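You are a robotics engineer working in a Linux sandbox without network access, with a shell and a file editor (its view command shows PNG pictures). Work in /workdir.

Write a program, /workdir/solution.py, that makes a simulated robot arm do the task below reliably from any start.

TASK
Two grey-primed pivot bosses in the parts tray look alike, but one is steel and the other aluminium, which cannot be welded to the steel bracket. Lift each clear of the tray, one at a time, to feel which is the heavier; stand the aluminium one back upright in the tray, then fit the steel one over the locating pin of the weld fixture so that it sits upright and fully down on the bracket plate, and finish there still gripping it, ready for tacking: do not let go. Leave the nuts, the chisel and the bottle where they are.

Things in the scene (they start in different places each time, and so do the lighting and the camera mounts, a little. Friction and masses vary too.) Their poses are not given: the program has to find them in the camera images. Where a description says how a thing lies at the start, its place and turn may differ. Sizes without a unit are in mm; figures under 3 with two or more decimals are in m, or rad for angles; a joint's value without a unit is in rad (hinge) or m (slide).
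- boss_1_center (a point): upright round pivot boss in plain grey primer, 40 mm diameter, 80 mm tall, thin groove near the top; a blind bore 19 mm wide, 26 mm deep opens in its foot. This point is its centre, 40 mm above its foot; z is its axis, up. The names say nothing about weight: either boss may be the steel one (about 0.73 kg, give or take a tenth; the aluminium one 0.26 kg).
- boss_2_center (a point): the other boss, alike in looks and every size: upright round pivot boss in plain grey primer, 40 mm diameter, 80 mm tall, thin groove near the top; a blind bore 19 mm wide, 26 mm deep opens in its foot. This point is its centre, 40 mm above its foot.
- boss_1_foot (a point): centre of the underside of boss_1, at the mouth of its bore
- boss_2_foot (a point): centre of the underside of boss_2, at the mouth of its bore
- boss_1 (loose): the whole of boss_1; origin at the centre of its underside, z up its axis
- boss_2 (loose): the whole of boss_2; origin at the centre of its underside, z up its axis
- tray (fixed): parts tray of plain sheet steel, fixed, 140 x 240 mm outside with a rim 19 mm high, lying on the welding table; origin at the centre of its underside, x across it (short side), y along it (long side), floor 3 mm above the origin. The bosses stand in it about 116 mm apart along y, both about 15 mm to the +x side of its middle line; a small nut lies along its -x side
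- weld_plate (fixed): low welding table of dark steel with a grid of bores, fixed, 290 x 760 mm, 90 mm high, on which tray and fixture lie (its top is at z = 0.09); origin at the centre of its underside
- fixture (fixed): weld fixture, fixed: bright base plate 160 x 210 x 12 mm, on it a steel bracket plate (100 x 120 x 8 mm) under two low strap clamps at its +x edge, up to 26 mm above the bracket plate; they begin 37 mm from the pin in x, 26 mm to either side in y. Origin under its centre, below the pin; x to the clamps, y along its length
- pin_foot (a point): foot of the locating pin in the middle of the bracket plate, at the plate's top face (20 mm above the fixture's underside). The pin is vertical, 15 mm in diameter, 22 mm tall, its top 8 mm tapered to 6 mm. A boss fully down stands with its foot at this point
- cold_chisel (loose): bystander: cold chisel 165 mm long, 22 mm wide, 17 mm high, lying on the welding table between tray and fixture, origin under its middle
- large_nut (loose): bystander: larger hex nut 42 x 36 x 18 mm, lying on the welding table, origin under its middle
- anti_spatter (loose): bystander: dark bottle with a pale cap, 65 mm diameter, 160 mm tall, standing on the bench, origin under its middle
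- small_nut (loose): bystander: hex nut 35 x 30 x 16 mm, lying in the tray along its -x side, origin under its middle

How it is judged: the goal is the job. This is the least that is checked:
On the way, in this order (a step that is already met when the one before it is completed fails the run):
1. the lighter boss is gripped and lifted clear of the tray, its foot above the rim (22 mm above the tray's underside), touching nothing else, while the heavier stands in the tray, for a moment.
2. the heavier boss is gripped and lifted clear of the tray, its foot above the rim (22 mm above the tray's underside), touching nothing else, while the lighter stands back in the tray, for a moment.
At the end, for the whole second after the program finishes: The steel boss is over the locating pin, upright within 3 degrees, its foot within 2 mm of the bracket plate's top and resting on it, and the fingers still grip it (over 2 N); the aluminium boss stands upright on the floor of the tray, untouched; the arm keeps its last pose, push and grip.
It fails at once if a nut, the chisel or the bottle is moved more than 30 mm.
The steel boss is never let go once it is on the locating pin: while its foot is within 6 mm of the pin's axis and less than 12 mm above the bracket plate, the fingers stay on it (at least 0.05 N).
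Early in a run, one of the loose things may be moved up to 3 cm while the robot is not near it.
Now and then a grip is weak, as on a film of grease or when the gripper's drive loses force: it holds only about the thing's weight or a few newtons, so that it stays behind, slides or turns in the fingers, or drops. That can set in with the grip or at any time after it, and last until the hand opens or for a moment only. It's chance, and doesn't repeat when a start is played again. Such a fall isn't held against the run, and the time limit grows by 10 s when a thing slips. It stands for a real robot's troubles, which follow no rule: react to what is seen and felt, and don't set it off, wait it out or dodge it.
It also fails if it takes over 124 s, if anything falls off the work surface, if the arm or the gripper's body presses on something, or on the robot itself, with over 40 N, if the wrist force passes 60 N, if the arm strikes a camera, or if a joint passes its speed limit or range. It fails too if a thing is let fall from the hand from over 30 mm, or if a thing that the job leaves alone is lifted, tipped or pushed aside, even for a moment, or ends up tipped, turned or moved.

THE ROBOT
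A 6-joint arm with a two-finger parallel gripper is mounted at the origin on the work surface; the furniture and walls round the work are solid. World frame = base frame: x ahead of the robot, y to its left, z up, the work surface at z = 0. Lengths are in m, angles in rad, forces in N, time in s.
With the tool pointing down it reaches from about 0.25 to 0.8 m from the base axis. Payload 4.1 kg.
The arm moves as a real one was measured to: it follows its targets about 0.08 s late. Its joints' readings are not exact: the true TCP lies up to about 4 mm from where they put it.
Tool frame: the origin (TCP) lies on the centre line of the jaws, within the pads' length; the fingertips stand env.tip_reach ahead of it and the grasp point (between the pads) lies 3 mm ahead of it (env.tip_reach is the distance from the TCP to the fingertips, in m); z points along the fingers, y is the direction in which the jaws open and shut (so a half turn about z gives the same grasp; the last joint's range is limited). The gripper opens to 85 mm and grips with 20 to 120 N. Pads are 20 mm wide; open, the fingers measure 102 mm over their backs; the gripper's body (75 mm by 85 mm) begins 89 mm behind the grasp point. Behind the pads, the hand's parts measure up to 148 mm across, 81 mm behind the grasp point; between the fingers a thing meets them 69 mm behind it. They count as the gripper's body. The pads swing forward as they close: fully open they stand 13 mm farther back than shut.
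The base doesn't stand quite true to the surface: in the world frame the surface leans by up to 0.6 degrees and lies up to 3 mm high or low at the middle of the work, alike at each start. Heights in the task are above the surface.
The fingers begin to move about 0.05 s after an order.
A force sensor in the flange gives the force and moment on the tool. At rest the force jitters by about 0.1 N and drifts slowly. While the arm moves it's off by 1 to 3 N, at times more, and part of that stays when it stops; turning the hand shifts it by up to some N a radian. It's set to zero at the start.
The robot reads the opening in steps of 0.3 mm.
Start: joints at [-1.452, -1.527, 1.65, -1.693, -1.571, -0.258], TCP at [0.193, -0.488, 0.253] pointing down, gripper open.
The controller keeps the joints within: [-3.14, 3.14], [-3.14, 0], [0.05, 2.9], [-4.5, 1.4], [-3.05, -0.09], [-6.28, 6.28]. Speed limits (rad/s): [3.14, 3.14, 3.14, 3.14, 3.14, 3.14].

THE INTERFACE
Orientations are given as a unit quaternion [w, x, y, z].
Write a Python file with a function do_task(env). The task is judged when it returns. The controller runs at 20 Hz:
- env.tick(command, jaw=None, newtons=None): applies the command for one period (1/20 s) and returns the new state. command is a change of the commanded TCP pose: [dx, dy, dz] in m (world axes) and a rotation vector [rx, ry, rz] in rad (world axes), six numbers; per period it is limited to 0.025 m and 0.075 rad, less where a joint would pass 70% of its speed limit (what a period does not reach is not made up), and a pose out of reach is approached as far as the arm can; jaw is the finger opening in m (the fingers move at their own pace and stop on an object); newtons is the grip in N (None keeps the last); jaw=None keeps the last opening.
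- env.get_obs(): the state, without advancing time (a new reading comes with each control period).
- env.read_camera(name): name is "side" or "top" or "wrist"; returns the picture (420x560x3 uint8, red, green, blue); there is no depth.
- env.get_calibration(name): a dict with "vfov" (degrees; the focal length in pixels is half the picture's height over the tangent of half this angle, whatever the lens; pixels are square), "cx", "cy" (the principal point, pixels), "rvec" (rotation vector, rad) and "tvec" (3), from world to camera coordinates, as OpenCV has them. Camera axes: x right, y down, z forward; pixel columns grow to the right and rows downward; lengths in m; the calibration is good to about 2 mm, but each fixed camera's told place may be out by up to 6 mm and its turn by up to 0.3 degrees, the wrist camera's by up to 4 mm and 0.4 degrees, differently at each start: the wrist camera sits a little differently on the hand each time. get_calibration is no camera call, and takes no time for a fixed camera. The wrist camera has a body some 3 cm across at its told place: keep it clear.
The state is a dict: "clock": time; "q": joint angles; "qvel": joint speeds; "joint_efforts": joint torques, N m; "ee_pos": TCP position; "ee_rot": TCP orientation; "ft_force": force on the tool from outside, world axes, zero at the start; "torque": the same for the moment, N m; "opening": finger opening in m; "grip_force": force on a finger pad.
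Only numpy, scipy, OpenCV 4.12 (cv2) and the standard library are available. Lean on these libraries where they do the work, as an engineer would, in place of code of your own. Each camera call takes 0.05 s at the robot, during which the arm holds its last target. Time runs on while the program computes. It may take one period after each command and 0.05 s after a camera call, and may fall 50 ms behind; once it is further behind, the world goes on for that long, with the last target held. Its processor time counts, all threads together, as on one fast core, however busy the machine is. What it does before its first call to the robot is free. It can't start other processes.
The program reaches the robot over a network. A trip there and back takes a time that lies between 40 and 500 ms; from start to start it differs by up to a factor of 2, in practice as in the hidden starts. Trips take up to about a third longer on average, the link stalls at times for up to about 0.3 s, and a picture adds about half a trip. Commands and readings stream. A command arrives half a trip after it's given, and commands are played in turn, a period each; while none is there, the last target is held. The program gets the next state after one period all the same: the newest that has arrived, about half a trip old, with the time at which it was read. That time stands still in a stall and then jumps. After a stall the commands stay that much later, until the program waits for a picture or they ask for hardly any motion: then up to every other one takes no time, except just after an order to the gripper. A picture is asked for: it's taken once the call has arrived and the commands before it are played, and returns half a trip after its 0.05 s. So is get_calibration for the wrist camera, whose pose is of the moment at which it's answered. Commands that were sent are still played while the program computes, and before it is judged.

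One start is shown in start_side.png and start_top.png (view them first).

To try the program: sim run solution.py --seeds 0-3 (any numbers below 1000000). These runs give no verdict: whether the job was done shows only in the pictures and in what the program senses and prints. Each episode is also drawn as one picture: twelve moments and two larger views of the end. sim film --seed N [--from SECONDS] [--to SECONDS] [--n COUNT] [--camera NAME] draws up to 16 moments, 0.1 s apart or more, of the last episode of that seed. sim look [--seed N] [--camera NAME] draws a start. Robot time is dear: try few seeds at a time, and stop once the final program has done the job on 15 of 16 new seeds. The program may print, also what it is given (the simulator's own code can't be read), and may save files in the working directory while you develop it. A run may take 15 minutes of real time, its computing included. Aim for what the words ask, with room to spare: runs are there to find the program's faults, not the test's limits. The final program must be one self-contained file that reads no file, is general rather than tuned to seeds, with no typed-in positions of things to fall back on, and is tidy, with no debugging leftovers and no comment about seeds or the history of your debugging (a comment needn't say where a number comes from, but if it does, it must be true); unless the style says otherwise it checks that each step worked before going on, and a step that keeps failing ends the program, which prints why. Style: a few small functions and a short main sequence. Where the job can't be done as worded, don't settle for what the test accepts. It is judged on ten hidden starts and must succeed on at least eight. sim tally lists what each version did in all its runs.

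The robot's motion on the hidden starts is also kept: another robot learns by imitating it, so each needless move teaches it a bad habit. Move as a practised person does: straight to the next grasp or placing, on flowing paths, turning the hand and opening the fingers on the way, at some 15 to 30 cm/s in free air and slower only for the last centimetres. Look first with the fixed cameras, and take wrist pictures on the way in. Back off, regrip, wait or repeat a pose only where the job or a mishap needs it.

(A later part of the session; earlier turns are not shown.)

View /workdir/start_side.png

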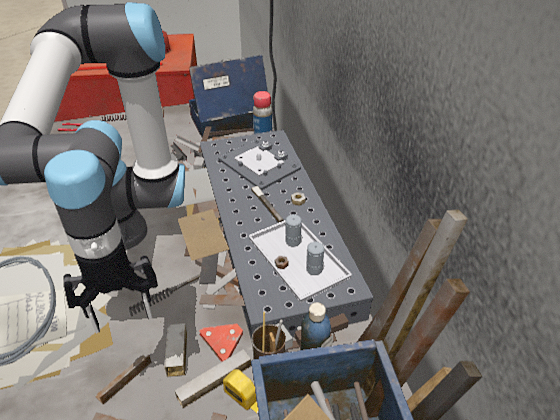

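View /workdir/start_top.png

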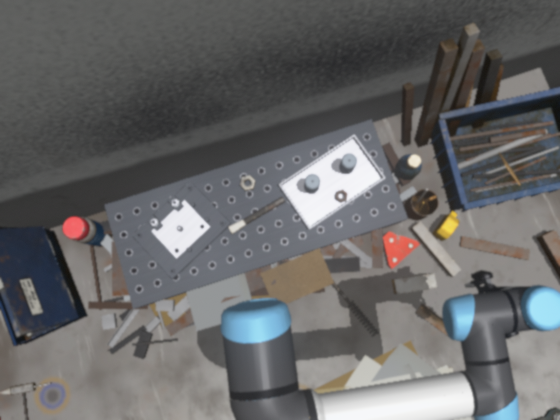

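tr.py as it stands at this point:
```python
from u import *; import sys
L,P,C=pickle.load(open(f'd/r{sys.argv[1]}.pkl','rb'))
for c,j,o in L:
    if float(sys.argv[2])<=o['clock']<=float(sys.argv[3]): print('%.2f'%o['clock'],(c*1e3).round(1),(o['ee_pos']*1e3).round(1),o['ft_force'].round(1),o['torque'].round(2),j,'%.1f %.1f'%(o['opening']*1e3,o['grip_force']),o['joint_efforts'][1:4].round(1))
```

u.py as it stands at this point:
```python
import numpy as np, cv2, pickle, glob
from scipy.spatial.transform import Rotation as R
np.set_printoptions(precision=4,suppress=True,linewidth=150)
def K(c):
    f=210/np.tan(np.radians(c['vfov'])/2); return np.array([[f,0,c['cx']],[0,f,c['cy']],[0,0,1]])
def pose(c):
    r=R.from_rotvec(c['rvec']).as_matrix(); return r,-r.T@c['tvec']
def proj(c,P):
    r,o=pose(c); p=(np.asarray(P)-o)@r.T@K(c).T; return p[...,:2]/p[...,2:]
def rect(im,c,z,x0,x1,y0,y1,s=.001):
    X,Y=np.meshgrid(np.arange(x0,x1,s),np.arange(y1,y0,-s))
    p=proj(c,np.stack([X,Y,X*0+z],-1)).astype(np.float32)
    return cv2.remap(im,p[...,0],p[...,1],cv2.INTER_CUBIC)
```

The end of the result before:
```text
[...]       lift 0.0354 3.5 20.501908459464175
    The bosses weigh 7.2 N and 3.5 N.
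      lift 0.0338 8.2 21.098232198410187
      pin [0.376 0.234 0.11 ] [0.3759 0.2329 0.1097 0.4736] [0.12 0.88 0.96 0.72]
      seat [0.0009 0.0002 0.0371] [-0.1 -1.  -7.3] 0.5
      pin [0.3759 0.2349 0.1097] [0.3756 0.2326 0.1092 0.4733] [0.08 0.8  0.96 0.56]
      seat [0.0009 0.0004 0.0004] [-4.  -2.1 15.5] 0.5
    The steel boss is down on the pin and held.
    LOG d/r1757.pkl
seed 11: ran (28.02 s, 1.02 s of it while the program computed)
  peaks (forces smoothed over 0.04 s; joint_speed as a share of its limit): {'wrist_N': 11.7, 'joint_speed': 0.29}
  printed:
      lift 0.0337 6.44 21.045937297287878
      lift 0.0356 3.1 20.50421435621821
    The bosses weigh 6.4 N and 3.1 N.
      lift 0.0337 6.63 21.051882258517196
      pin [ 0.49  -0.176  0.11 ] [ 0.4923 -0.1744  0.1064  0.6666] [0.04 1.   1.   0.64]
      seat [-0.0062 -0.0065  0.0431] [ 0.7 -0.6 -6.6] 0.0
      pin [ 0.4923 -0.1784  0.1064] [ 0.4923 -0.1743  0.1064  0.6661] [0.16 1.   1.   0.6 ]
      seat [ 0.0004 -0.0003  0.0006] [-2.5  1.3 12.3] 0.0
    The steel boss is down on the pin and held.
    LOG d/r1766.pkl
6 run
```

```bash
cd /workdir; python3 tr.py 1757 4.8 9.2 | cut -c1-118; echo;  python3 tr.py 1757 11 13 | cut -c1-118|awk 'NR%2'; grep -A22 'seed 6:' runs.log; python3 - <<'E'
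from u import *
for f in (1710,1713,1715,1716,1757,1766):
    L,P,C=pickle.load(open(f'd/r{f}.pkl','rb'))
    print(f,' '.join('%.0f'%o['grip_force'] if o['grip_force'] else '.' for c,j,o in L[::2]))
E
```

```bash
cd /workdir; ls -t pics | head -8; cp $(ls -t pics/film_*_10.png | head -1) v.png
```

View /workdir/v.png

```text
4.80 [508.7 -78.7 152.7] [515.7 -88.2 199.5] [-0.6 -1.6  1.6] [0.08 0.05 0.07] None 85.3 0.0 [-21.4 -21.8  -2.6]
4.85 [508.7 -78.7 147.8] [513.2 -84.7 192.2] [ 0.1 -1.   0.9] [0.08 0.03 0.06] None 85.3 0.0 [-21.4 -23.6  -2.6]
4.90 [508.7 -78.7 144.2] [511.1 -81.8 184.4] [-1.2  0.  -0.2] [0.09 0.04 0.05] None 85.3 0.0 [-21.5 -25.1  -2.5]
4.95 [508.7 -78.7 142.2] [509.7 -79.9 176.8] [-0.7  0.3 -0.5] [0.09 0.05 0.03] None 85.3 0.0 [-22.1 -26.3  -2.4]
5.00 [508.7 -78.7 142. ] [509.  -79.  169.6] [-0.5 -1.   0.3] [0.09 0.05 0.06] None 85.3 0.0 [-23.9 -25.   -2.5]
5.05 [508.7 -78.7 142. ] [508.8 -78.7 163. ] [-0.3 -1.  -0.2] [0.03 0.02 0.01] 0.0 85.3 0.0 [-24.8 -23.8  -2.4]
5.10 [508.7 -78.7 142. ] [508.7 -78.6 156.9] [-0.8 -1.2 -0.7] [ 0.02 -0.01  0.03] 0.0 85.3 0.0 [-26.  -23.8  -2.3]
5.15 [508.7 -78.7 142. ] [508.7 -78.6 151.4] [-1.4 -1.9 -0.5] [ 0.03 -0.01  0.06] 0.0 85.3 0.0 [-26.9 -24.2  -2.4]
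5.20 [508.7 -78.7 142. ] [508.6 -78.6 147. ] [-1.1 -0.8 -0.8] [ 0.02 -0.01  0.05] 0.0 85.3 0.0 [-27.6 -24.7  -2.3]
5.25 [508.7 -78.7 142. ] [508.6 -78.6 144. ] [-0.5 -0.9 -0.8] [ 0.02 -0.01  0.04] 0.0 85.3 0.0 [-28.4 -25.1  -2.3]
5.30 [508.7 -78.7 142. ] [508.6 -78.6 142.5] [-0.1 -1.4 -0.4] [ 0.03 -0.    0.04] 0.0 85.3 0.0 [-27.2 -23.7  -2.4]
5.35 [508.7 -78.7 142. ] [508.6 -78.6 142. ] [-0.1 -0.9 -0.6] [ 0.   -0.01  0.03] 0.0 80.6 0.0 [-26.  -22.3  -2.5]
5.40 [508.7 -78.7 142. ] [508.7 -78.6 141.9] [ 0.1 -0.9 -0.1] [0.02 0.   0.04] 0.0 73.3 0.0 [-25.3 -21.5  -2.5]
5.45 [508.7 -78.7 142. ] [508.7 -78.6 141.9] [ 0.  -0.8 -0.2] [ 0.01 -0.01  0.03] 0.0 65.6 0.0 [-25.1 -21.5  -2.5]
5.50 [508.7 -78.7 142. ] [508.7 -78.7 141.9] [ 0.  -0.8  0. ] [0.03 0.   0.02] 0.0 58.3 0.0 [-25.2 -21.5  -2.6]
5.55 [508.7 -78.7 142. ] [508.7 -78.7 142. ] [-0.2 -0.8  0. ] [ 0.02 -0.    0.02] 0.0 50.7 0.0 [-25.2 -21.5  -2.5]
5.60 [508.7 -78.7 142. ] [508.7 -78.7 141.9] [ 0.  -0.6  0.5] [0.01 0.02 0.04] 0.0 43.4 0.2 [-25.1 -21.5  -2.5]
5.65 [508.7 -78.7 142. ] [508.8 -78.8 142.2] [-0.2 -1.   1.5] [-0.14 -0.01  0.04] 0.0 39.0 20.9 [-21.4 -19.4  -2.2]
5.70 [508.7 -78.7 142.9] [508.8 -78.8 142.2] [-0.8 -1.3  3. ] [-0.14  0.14  0.04] None 39.0 21.0 [-23.9 -20.1  -2.3]
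5.75 [508.7 -78.7 145.3] [508.8 -78.8 142.2] [-0.6 -1.4  3.5] [-0.16  0.12  0.04] None 39.0 21.0 [-23.9 -20.2  -2.3]
5.80 [508.7 -78.7 148.9] [508.8 -78.8 142.2] [-0.8 -1.5  3.4] [-0.16  0.09  0.05] None 39.0 21.0 [-23.9 -20.2  -2.2]
5.85 [508.7 -78.7 153.4] [508.8 -78.8 142.2] [-0.8 -1.4  3.1] [-0.14  0.12  0.03] None 39.0 21.0 [-23.9 -20.2  -2.3]
5.90 [508.7 -78.7 158.2] [508.8 -78.8 142.2] [-0.6 -1.1  3.2] [-0.15  0.12  0.04] None 39.0 21.0 [-23.9 -20.2  -2.2]
5.95 [508.7 -78.7 163.2] [508.8 -78.8 142.2] [-0.1 -1.6  1.7] [-0.21 -0.04  0.03] None 39.0 20.9 [-24.8 -21.2  -2.2]
6.00 [508.7 -78.7 167.9] [508.6 -78.7 142.4] [-0.3 -0.9 -7.4] [-0.02 -0.08  0.04] None 39.0 21.0 [-30.1 -26.3  -2.9]
6.05 [508.7 -78.7 172. ] [508.2 -78.4 143.4] [-0.4 -0.3 -8.8] [0.06 0.05 0.02] None 39.0 21.0 [-32.1 -28.5  -3.3]
6.10 [508.7 -78.7 175.1] [508.2 -78.4 145.9] [-1.4 -1.5 -8.3] [ 0.06 -0.01  0.05] None 39.0 21.0 [-31.  -27.4  -3.2]
6.15 [508.7 -78.7 176.7] [508.2 -78.4 149.7] [-0.1 -1.9 -8.1] [0.05 0.03 0.03] None 39.0 21.0 [-29.9 -26.5  -3.3]
6.20 [508.7 -78.7 177. ] [508.4 -78.5 154.3] [-1.6 -1.5 -2.5] [ 0.02 -0.06 -0.01] None 38.7 19.2 [-25.5 -22.9  -2.6]
6.25 [508.7 -78.7 177. ] [508.3 -78.5 159. ] [-0.1 -0.7 -8.2] [ 0.1  -0.04  0.01] None 38.4 29.1 [-28.1 -25.3  -3.4]
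6.30 [508.7 -78.7 177. ] [508.4 -78.5 163.9] [-0.6 -1.5 -7.5] [ 0.04 -0.    0.05] None 38.4 29.1 [-27.2 -24.2  -3.3]
6.35 [508.7 -78.7 177. ] [508.4 -78.5 168.3] [-0.2 -0.8 -7.3] [0.05 0.02 0.03] None 38.4 29.1 [-26.6 -23.5  -3.4]
6.92 [508.7 -78.7 176.1] [508.4 -78.5 176.3] [-0.1 -1.4 -7.1] [0.05 0.01 0.04] None 38.4 29.1 [-28.  -25.5  -3.3]
6.97 [508.7 -78.7 173.6] [508.4 -78.5 176.3] [-0.3 -1.5 -7.2] [0.06 0.01 0.04] None 38.4 29.1 [-28.1 -25.5  -3.3]
7.02 [508.7 -78.7 170. ] [508.4 -78.5 176.3] [-0.4 -1.3 -6.8] [ 0.05 -0.01  0.06] None 38.4 29.1 [-28.1 -25.6  -3.3]
7.07 [508.7 -78.7 165.6] [508.4 -78.5 176.3] [-0.4 -1.1 -7. ] [0.06 0.   0.06] None 38.4 29.1 [-28.1 -25.5  -3.3]
7.12 [508.7 -78.7 160.7] [508.4 -78.5 176.3] [-0.4 -1.4 -6.8] [0.06 0.02 0.04] None 38.4 29.1 [-28.1 -25.6  -3.2]
7.17 [508.7 -78.7 155.7] [508.4 -78.5 176.3] [-0.4 -1.3 -7. ] [0.05 0.01 0.05] None 38.4 29.1 [-27.2 -24.4  -3.3]
7.22 [508.7 -78.7 151. ] [508.4 -78.5 175.8] [-0.2 -1.1 -6.9] [0.07 0.03 0.03] None 38.4 29.1 [-26.5 -23.3  -3.4]
7.27 [508.7 -78.7 147. ] [508.5 -78.5 174.4] [-0.7 -1.9 -5.6] [0.06 0.03 0.06] None 38.4 29.1 [-25.6 -22.7  -3.4]
7.32 [508.7 -78.7 143.9] [508.5 -78.5 171.8] [-0.1 -0.7 -5.9] [0.03 0.02 0.01] None 38.4 29.1 [-26.  -22.9  -3.3]
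7.37 [508.7 -78.7 142.2] [508.5 -78.5 168. ] [-0.8 -0.7 -6.5] [0.03 0.01 0.03] None 38.4 29.1 [-26.7 -23.8  -3.3]
7.42 [508.7 -78.7 142. ] [508.5 -78.5 163.5] [-0.4 -1.  -6.6] [0.06 0.04 0.04] None 38.4 29.1 [-27.8 -24.7  -3.3]
7.47 [508.7 -78.7 142. ] [508.4 -78.5 158.6] [-0.4 -0.2 -7.2] [0.04 0.02 0.03] 0.085 38.4 29.1 [-28.3 -25.5  -3.3]
7.52 [508.7 -78.7 142. ] [508.4 -78.5 153.8] [-1.  -1.6 -6.4] [ 0.06 -0.    0.07] 0.085 38.4 29.1 [-29.2 -26.3  -3. ]
7.57 [508.7 -78.7 142. ] [508.3 -78.5 149.4] [-0.9 -1.  -7.7] [ 0.04 -0.01  0.06] 0.085 38.4 29.1 [-30.2 -27.   -3.1]
7.62 [508.7 -78.7 142. ] [508.2 -78.4 145.7] [-0.9 -1.3 -6.1] [0.1  0.07 0.04] 0.085 38.4 29.3 [-31.  -27.5  -3.1]
7.67 [508.7 -78.7 142. ] [509.4 -78.9 144.9] [-5.8  1.6 39.1] [0.56 1.96 0.02] 0.085 38.4 33.6 [-6.6 -7.4 -0. ]
7.72 [508.7 -78.7 142. ] [510.  -79.2 144.9] [-7.4  1.7 42.9] [0.67 2.43 0.03] 0.085 38.4 34.0 [-3.7 -6.  -0.5]
7.77 [508.7 -78.7 142. ] [509.5 -79.  143.8] [-0.2 -1.2 -0.8] [ 0.03 -0.02  0.04] 0.085 43.1 0.0 [-28.6 -24.   -2.9]
7.82 [508.7 -78.7 142. ] [508.8 -78.7 142.4] [-0.3 -0.9 -0.8] [ 0.04 -0.03  0.02] 0.085 50.4 0.0 [-26.8 -23.2  -2.8]
7.87 [508.7 -78.7 143. ] [508.7 -78.6 142.1] [-0.4 -1.2 -0.4] [ 0.02 -0.03  0.05] None 58.0 0.0 [-25.7 -21.8  -2.6]
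7.92 [508.7 -78.7 145.7] [508.7 -78.7 142. ] [-0.6 -1.1  0.3] [ 0.02 -0.02  0.03] None 65.3 0.0 [-25.4 -21.6  -2.5]
7.97 [508.7 -78.7 150. ] [508.7 -78.7 142. ] [-0.5 -1.1  0.2] [ 0.01 -0.02  0.04] None 73.0 0.0 [-25.1 -21.5  -2.6]
8.02 [508.7 -78.7 155.2] [508.7 -78.7 142. ] [-0.7 -0.9  0.2] [ 0.03 -0.02  0.02] None 80.6 0.0 [-25.2 -21.5  -2.6]
8.07 [508.7 -78.7 161.3] [508.7 -78.7 142. ] [-0.6 -1.1 -0.2] [ 0.03 -0.02  0.04] None 84.7 0.0 [-25.1 -21.4  -2.6]
8.12 [508.7 -78.7 167.6] [508.7 -78.6 142. ] [-0.8 -0.8 -0.1] [ 0.04 -0.02  0.02] None 85.0 0.0 [-26.1 -22.4  -2.5]
8.17 [509.2 -79.2 174.5] [508.7 -78.6 142.5] [-0.5 -0.5 -0. ] [0.03 0.   0.03] None 85.0 0.0 [-27.5 -24.1  -2.4]
8.22 [510.6 -80.9 182.1] [508.6 -78.6 144.1] [-1.7 -1.2 -1. ] [ 0.03 -0.02  0.05] None 85.0 0.0 [-28.  -24.7  -2.4]
8.27 [512.8 -83.6 189.9] [508.6 -78.6 147.2] [ 0.3 -0.4 -1. ] [ 0.01 -0.    0.02] None 85.0 0.0 [-27.4 -24.3  -2.4]
8.32 [515.6 -86.9 197.2] [508.6 -78.6 151.6] [ 0.1 -0.5  0.3] [0.02 0.02 0.01] None 85.0 0.0 [-26.6 -23.7  -2.4]
8.37 [518.9 -90.8 203.6] [508.6 -78.6 157.1] [-0.7 -0.5 -0.4] [0.02 0.02 0.01] None 85.0 0.0 [-25.6 -23.1  -2.5]
8.42 [522.3 -94.9 208.5] [508.7 -78.7 163.1] [-1.3 -0.8 -0.2] [0.04 0.   0.04] None 85.0 0.0 [-24.2 -23.6  -2.6]
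8.47 [525.8 -99.1 212.2] [509.  -79.  169.7] [-0.6 -0.4 -0.4] [0.08 0.01 0.02] None 85.0 0.0 [-22.5 -25.1  -2.6]
8.52 [ 529.2 -103.1  215.6] [509.8 -80.  176.9] [-0.6 -0.5 -1. ] [0.1  0.01 0.04] None 85.0 0.0 [-21.6 -25.2  -2.6]
8.57 [ 532.2 -106.8  218.8] [511.5 -81.9 184.4] [-0.8 -1.2 -0.2] [0.1  0.04 0.06] None 85.0 0.0 [-21.2 -23.9  -2.7]
8.62 [ 534.7 -109.8  221.4] [513.9 -84.7 192. ] [-1.5 -0.5  1. ] [0.07 0.02 0.03] None 85.0 0.0 [-21.4 -22.3  -2.7]
8.67 [ 536.5 -111.9  223.3] [516.9 -88.2 198.9] [-0.8 -0.9  1. ] [0.04 0.02 0.02] None 85.0 0.0 [-22.1 -20.4  -2.8]
8.72 [ 537.4 -113.   224.3] [520.1 -92.1 204.8] [-0.7 -0.4  0.2] [ 0.03 -0.01  0.03] None 85.0 0.0 [-22.4 -19.6  -2.7]
8.77 [ 537.5 -113.1  224.3] [523.5 -96.2 209.4] [-1.5 -1.1 -0.8] [ 0.03 -0.05  0.04] None 85.0 0.0 [-24.6 -20.4  -2.6]
8.82 [ 537.5 -113.1  224.3] [ 526.9 -100.3  213.2] [ 0.1 -0.9 -1. ] [ 0.   -0.02  0.02] None 85.0 0.0 [-26.6 -20.8  -2
8.87 [ 537.5 -113.1  224.3] [ 530.  -104.1  216.5] [-0.6 -1.1 -0.4] [-0.01 -0.05  0.04] None 85.0 0.0 [-27.7 -20.2  -2
8.92 [ 537.5 -113.1  224.3] [ 532.9 -107.5  219.5] [-0.8 -1.1 -0.6] [-0.04 -0.06  0.05] None 85.0 0.0 [-28.6 -19.3  -2

11.02 [ 584.7 -171.2  140.8] [ 584.7 -171.2  140.8] [-0.8 -1.4  0.8] [0.03 0.01 0.05] 0.0 57.7 0.0 [-35.1 -21.9  -2.5]
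11.12 [ 584.7 -171.2  140.8] [ 584.7 -171.3  140.8] [-0.7 -2.3  1.5] [-0.08 -0.    0.05] 0.0 42.8 0.0 [-34.1 -21.2  -2
11.22 [ 584.7 -171.2  141.7] [ 584.8 -171.3  141. ] [-0.2 -0.9  2.1] [ 0.03 -0.08  0.06] None 39.3 21.1 [-34.  -20.8  
11.32 [ 584.7 -171.2  147.7] [ 584.8 -171.3  141. ] [ 0.1 -1.3  2.2] [ 0.01 -0.07  0.04] None 39.3 21.1 [-34.  -20.8  
11.42 [ 584.7 -171.2  157.1] [ 584.8 -171.3  140.9] [-0.3 -1.1  1.2] [ 0.01 -0.02  0.01] None 39.0 14.3 [-34.4 -21.1  
11.52 [ 584.7 -171.2  166.7] [ 584.6 -171.2  141.2] [-0.3 -1.3 -1.1] [0.03 0.02 0.05] None 39.3 7.2 [-37.6 -24.4  -2.4
11.62 [ 584.7 -171.2  173.9] [ 584.5 -171.2  145.3] [-0.1 -1.8 -0.9] [ 0.04 -0.01  0.06] None 39.3 5.7 [-37.4 -24.4  -
11.72 [ 584.7 -171.2  175.8] [ 584.6 -171.2  153.5] [-0.8 -1.1 -1. ] [0.   0.01 0.05] None 39.3 4.9 [-35.6 -22.9  -2.5
11.82 [ 584.7 -171.2  175.8] [ 584.7 -171.2  163.2] [-0.3 -0.9 -1. ] [-0.03  0.03  0.04] None 39.0 7.1 [-34.2 -21.6  -
12.43 [ 584.7 -171.2  175.8] [ 584.7 -171.3  175.8] [ 0.3 -1.1 -0.1] [-0.07 -0.1   0.03] None 39.0 7.2 [-34.6 -22.2  -
12.53 [ 584.7 -171.2  175.8] [ 584.7 -171.3  175.8] [ 0.6 -1.2 -0.3] [-0.05 -0.1   0.03] None 39.0 7.2 [-34.7 -22.3  -
12.63 [ 584.7 -171.2  175.8] [ 584.7 -171.3  175.8] [ 0.3 -1.2 -0.2] [-0.05 -0.09  0.03] 0.085 39.0 7.2 [-34.7 -22.3  
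12.73 [ 584.7 -171.2  175.8] [ 584.7 -171.3  175.8] [ 0.6 -1.3 -0.2] [-0.05 -0.09  0.04] 0.085 39.0 7.2 [-34.7 -22.3  
12.83 [ 584.7 -171.2  175.8] [ 584.7 -171.3  175.8] [ 0.2 -1.3 -0.2] [-0.07 -0.1   0.03] 0.085 39.0 7.2 [-34.6 -22.3  
12.93 [ 584.7 -171.2  175.8] [ 584.7 -171.2  175.8] [-0.1 -1.   0.1] [0.03 0.01 0.04] 0.085 52.4 0.0 [-34.5 -22.4  -2.
seed 6: ran (39.93 s, 1.43 s of it while the program computed)
  peaks (forces smoothed over 0.04 s; joint_speed as a share of its limit): {'wrist_N': 14.67, 'joint_speed': 0.22}
  printed:
    pic 0 top 0.8
    pic 1 wrist 4.2583
      boss 0.83 [ 0.4681 -0.0671  0.1761] 0.0 [1.   0.87 0.62]
      boss 0.89 [ 0.531  -0.1665  0.1737] 0.0 [1.   1.   0.94]
    pic 2 wrist 7.4583
      boss 0.84 [ 0.4664 -0.0679  0.1754] 0.2 [1.   0.86 0.81]
      lift -0.0008 0.03 5.647216219867914
    The boss slipped; gripping it again.
    pic 3 wrist 9.8167
      boss 0.78 [ 0.4662 -0.0682  0.1757] 0.0 [0.97 0.86 0.65]
      boss 0.9 [ 0.5311 -0.1665  0.1737] 0.0 [1.   1.   0.92]
    pic 4 wrist 13.0083
      boss 0.78 [ 0.464  -0.0691  0.2093] 0.0 [1.   0.94 0.6 ]
      lift 0.0335 8.78 21.11068646868148
    pic 5 wrist 15.925
      boss 0.79 [ 0.4642 -0.0695  0.176 ] 0.0 [0.97 0.89 0.65]
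      boss 0.9 [ 0.5311 -0.1665  0.1738] 0.0 [1.   1.   0.97]
    pic 6 wrist 19.3417
      boss 0.81 [ 0.53   -0.1685  0.2034] 0.0 [1.   0.68 0.81]
      lift 0.0296 2.42 26.452024079480907
1710 . . . . . . . . . . . . . . . . . . . . . . . . . . . . . . . . . . . . . . . . . . . 20 20 17 6 6 5 5 5 6 6 6 6 6 . . . . . . . . . . . . . . . . . . . . . . . . . . . . 21 21 21 21 21 21 21 21 21 21 21 21 21 21 21 21 21 9 . . . . . . . . . . . . . . . . . . . . . . . . . . . . . . 2 21 21 10 8 7 7 26 26 26 26 26 26 26 26 26 26 3 . . . . . . . . . . . . . . . . . . . . . . . . . . . . . . 9 21 21 21 21 21 21 21 21 21 21 21 21 21 21 21 21 21 . . . . . . . . . . . . . . . . . . . . . . . . . . . . . . 20 20 20 20 20 21 21 21 21 21 21 21 21 21 21 21 21 21 21 21 21 21 21 21 21 21 21 21 21 21 21 21 21 21 21 21 21 21 21 21 21 21 21 21 21 21 21 21 21 21 21 21 21 21 21 21 22 22 23
1713 . . . . . . . . . . . . . . . . . . . . . . . . . . . . . . . . . . . . . . . . . . . . . . . . . . . . . . . . . 21 20 20 20 21 21 21 21 21 21 21 21 21 21 21 21 . . . . . . . . . . . . . . . . . . . . . . . . . . . . . . . 20 20 20 20 20 20 20 20 20 20 20 20 20 20 20 20 . . . . . . . . . . . . . . . . . . . . . . . . . . . . . . 20 20 20 21 21 21 21 21 21 21 21 21 21 21 21 21 21 21 21 21 21 21 21 21 21 21 21 21 21 21 21 21 21 21 21 21 21 21 21 21 21 21 21 21 21 21 21 21 21 21 21 21 21 21 21 21 21 21 21 21 21 21 22 22
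1715 . . . . . . . . . . . . . . . . . . . . . . . . . . . . . . . . . . . . . . . . . . . . . . . . . . . . . . . 20 20 20 20 21 21 21 21 21 21 21 21 21 21 21 21 12 . . . . . . . . . . . . . . . . . . . . . . . . . . . . 1 21 21 21 21 21 21 21 21 21 21 21 21 21 21 21 21 . . . . . . . . . . . . . . . . . . . . . . . . . . . . . 20 20 20 20 21 21 21 21 21 21 21 21 21 21 21 21 21 21 21 21 21 21 21 21 21 21 21 21 21 21 21 21 21 21 21 21 21 21 21 21 21 21 21 21 21 21 21 21 21 21 21 21 21 21 21 21 21 21 21 21 21 21 22 22
1716 . . . . . . . . . . . . . . . . . . . . . . . . . . . . . . . . . . . . . . . . . . . . . . . . . . . . . . . . 1 20 21 21 20 20 20 20 20 20 20 20 20 20 20 20 20 . . . . . . . . . . . . . . . . . . . . . . . . . . . . 20 20 20 20 22 22 22 22 22 22 22 22 22 22 22 22 22 22 22 22 22 22 22 22 22 22 22 22 22 22 22 22 22 22 22 22 22 22 22 22 22 22 22 22 22 22 22 22 22 22 23 24
1757 . . . . . . . . . . . . . . . . . . . . . . . . . . . . . . . . . . . . . . . . . . 0 21 21 21 21 21 19 29 29 29 29 29 29 29 29 29 34 . . . . . . . . . . . . . . . . . . . . . . . . . . . . 21 21 14 8 7 5 7 7 7 7 7 7 . . . . . . . . . . . . . . . . . . . . . . . . . . . . 0 21 21 21 20 20 20 20 21 21 21 21 21 21 21 20 21 . . . . . . . . . . . . . . . . . . . . . . . . . . . . 21 21 21 21 21 21 21 21 21 21 21 21 21 21 21 21 21 21 21 21 21 21 21 21 21 21 21 21 21 21 21 21 21 21 21 21 21 21 21 21 21 21 21 21 21 21 21 21 21 21 21 21 21 22 22
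1766 . . . . . . . . . . . . . . . . . . . . . . . . . . . . . . . . . . . . . . . . . . . . . . . . . . . . . . . . 20 20 20 20 21 21 21 21 21 21 21 21 21 21 21 21 10 . . . . . . . . . . . . . . . . . . . . . . . . . . . . 5 20 20 20 20 20 20 21 21 21 21 21 21 21 21 21 20 . . . . . . . . . . . . . . . . . . . . . . . . . . . . . 21 21 21 21 21 21 21 21 21 21 21 21 21 21 21 21 21 21 21 21 21 21 21 21 21 21 21 21 21 21 21 21 21 21 21 21 21 21 21 21 21 21 21 21 21 21 21 21 21 21 21 21 21 21 21 21 21 21 21 21 21 22 22 23
```

```text
film_17_11.png
film_17_10.png
film_17_9.png
film_17_8.png
film_17_7.png
film_17_6.png
film_11_5.png
film_11_4.png
```

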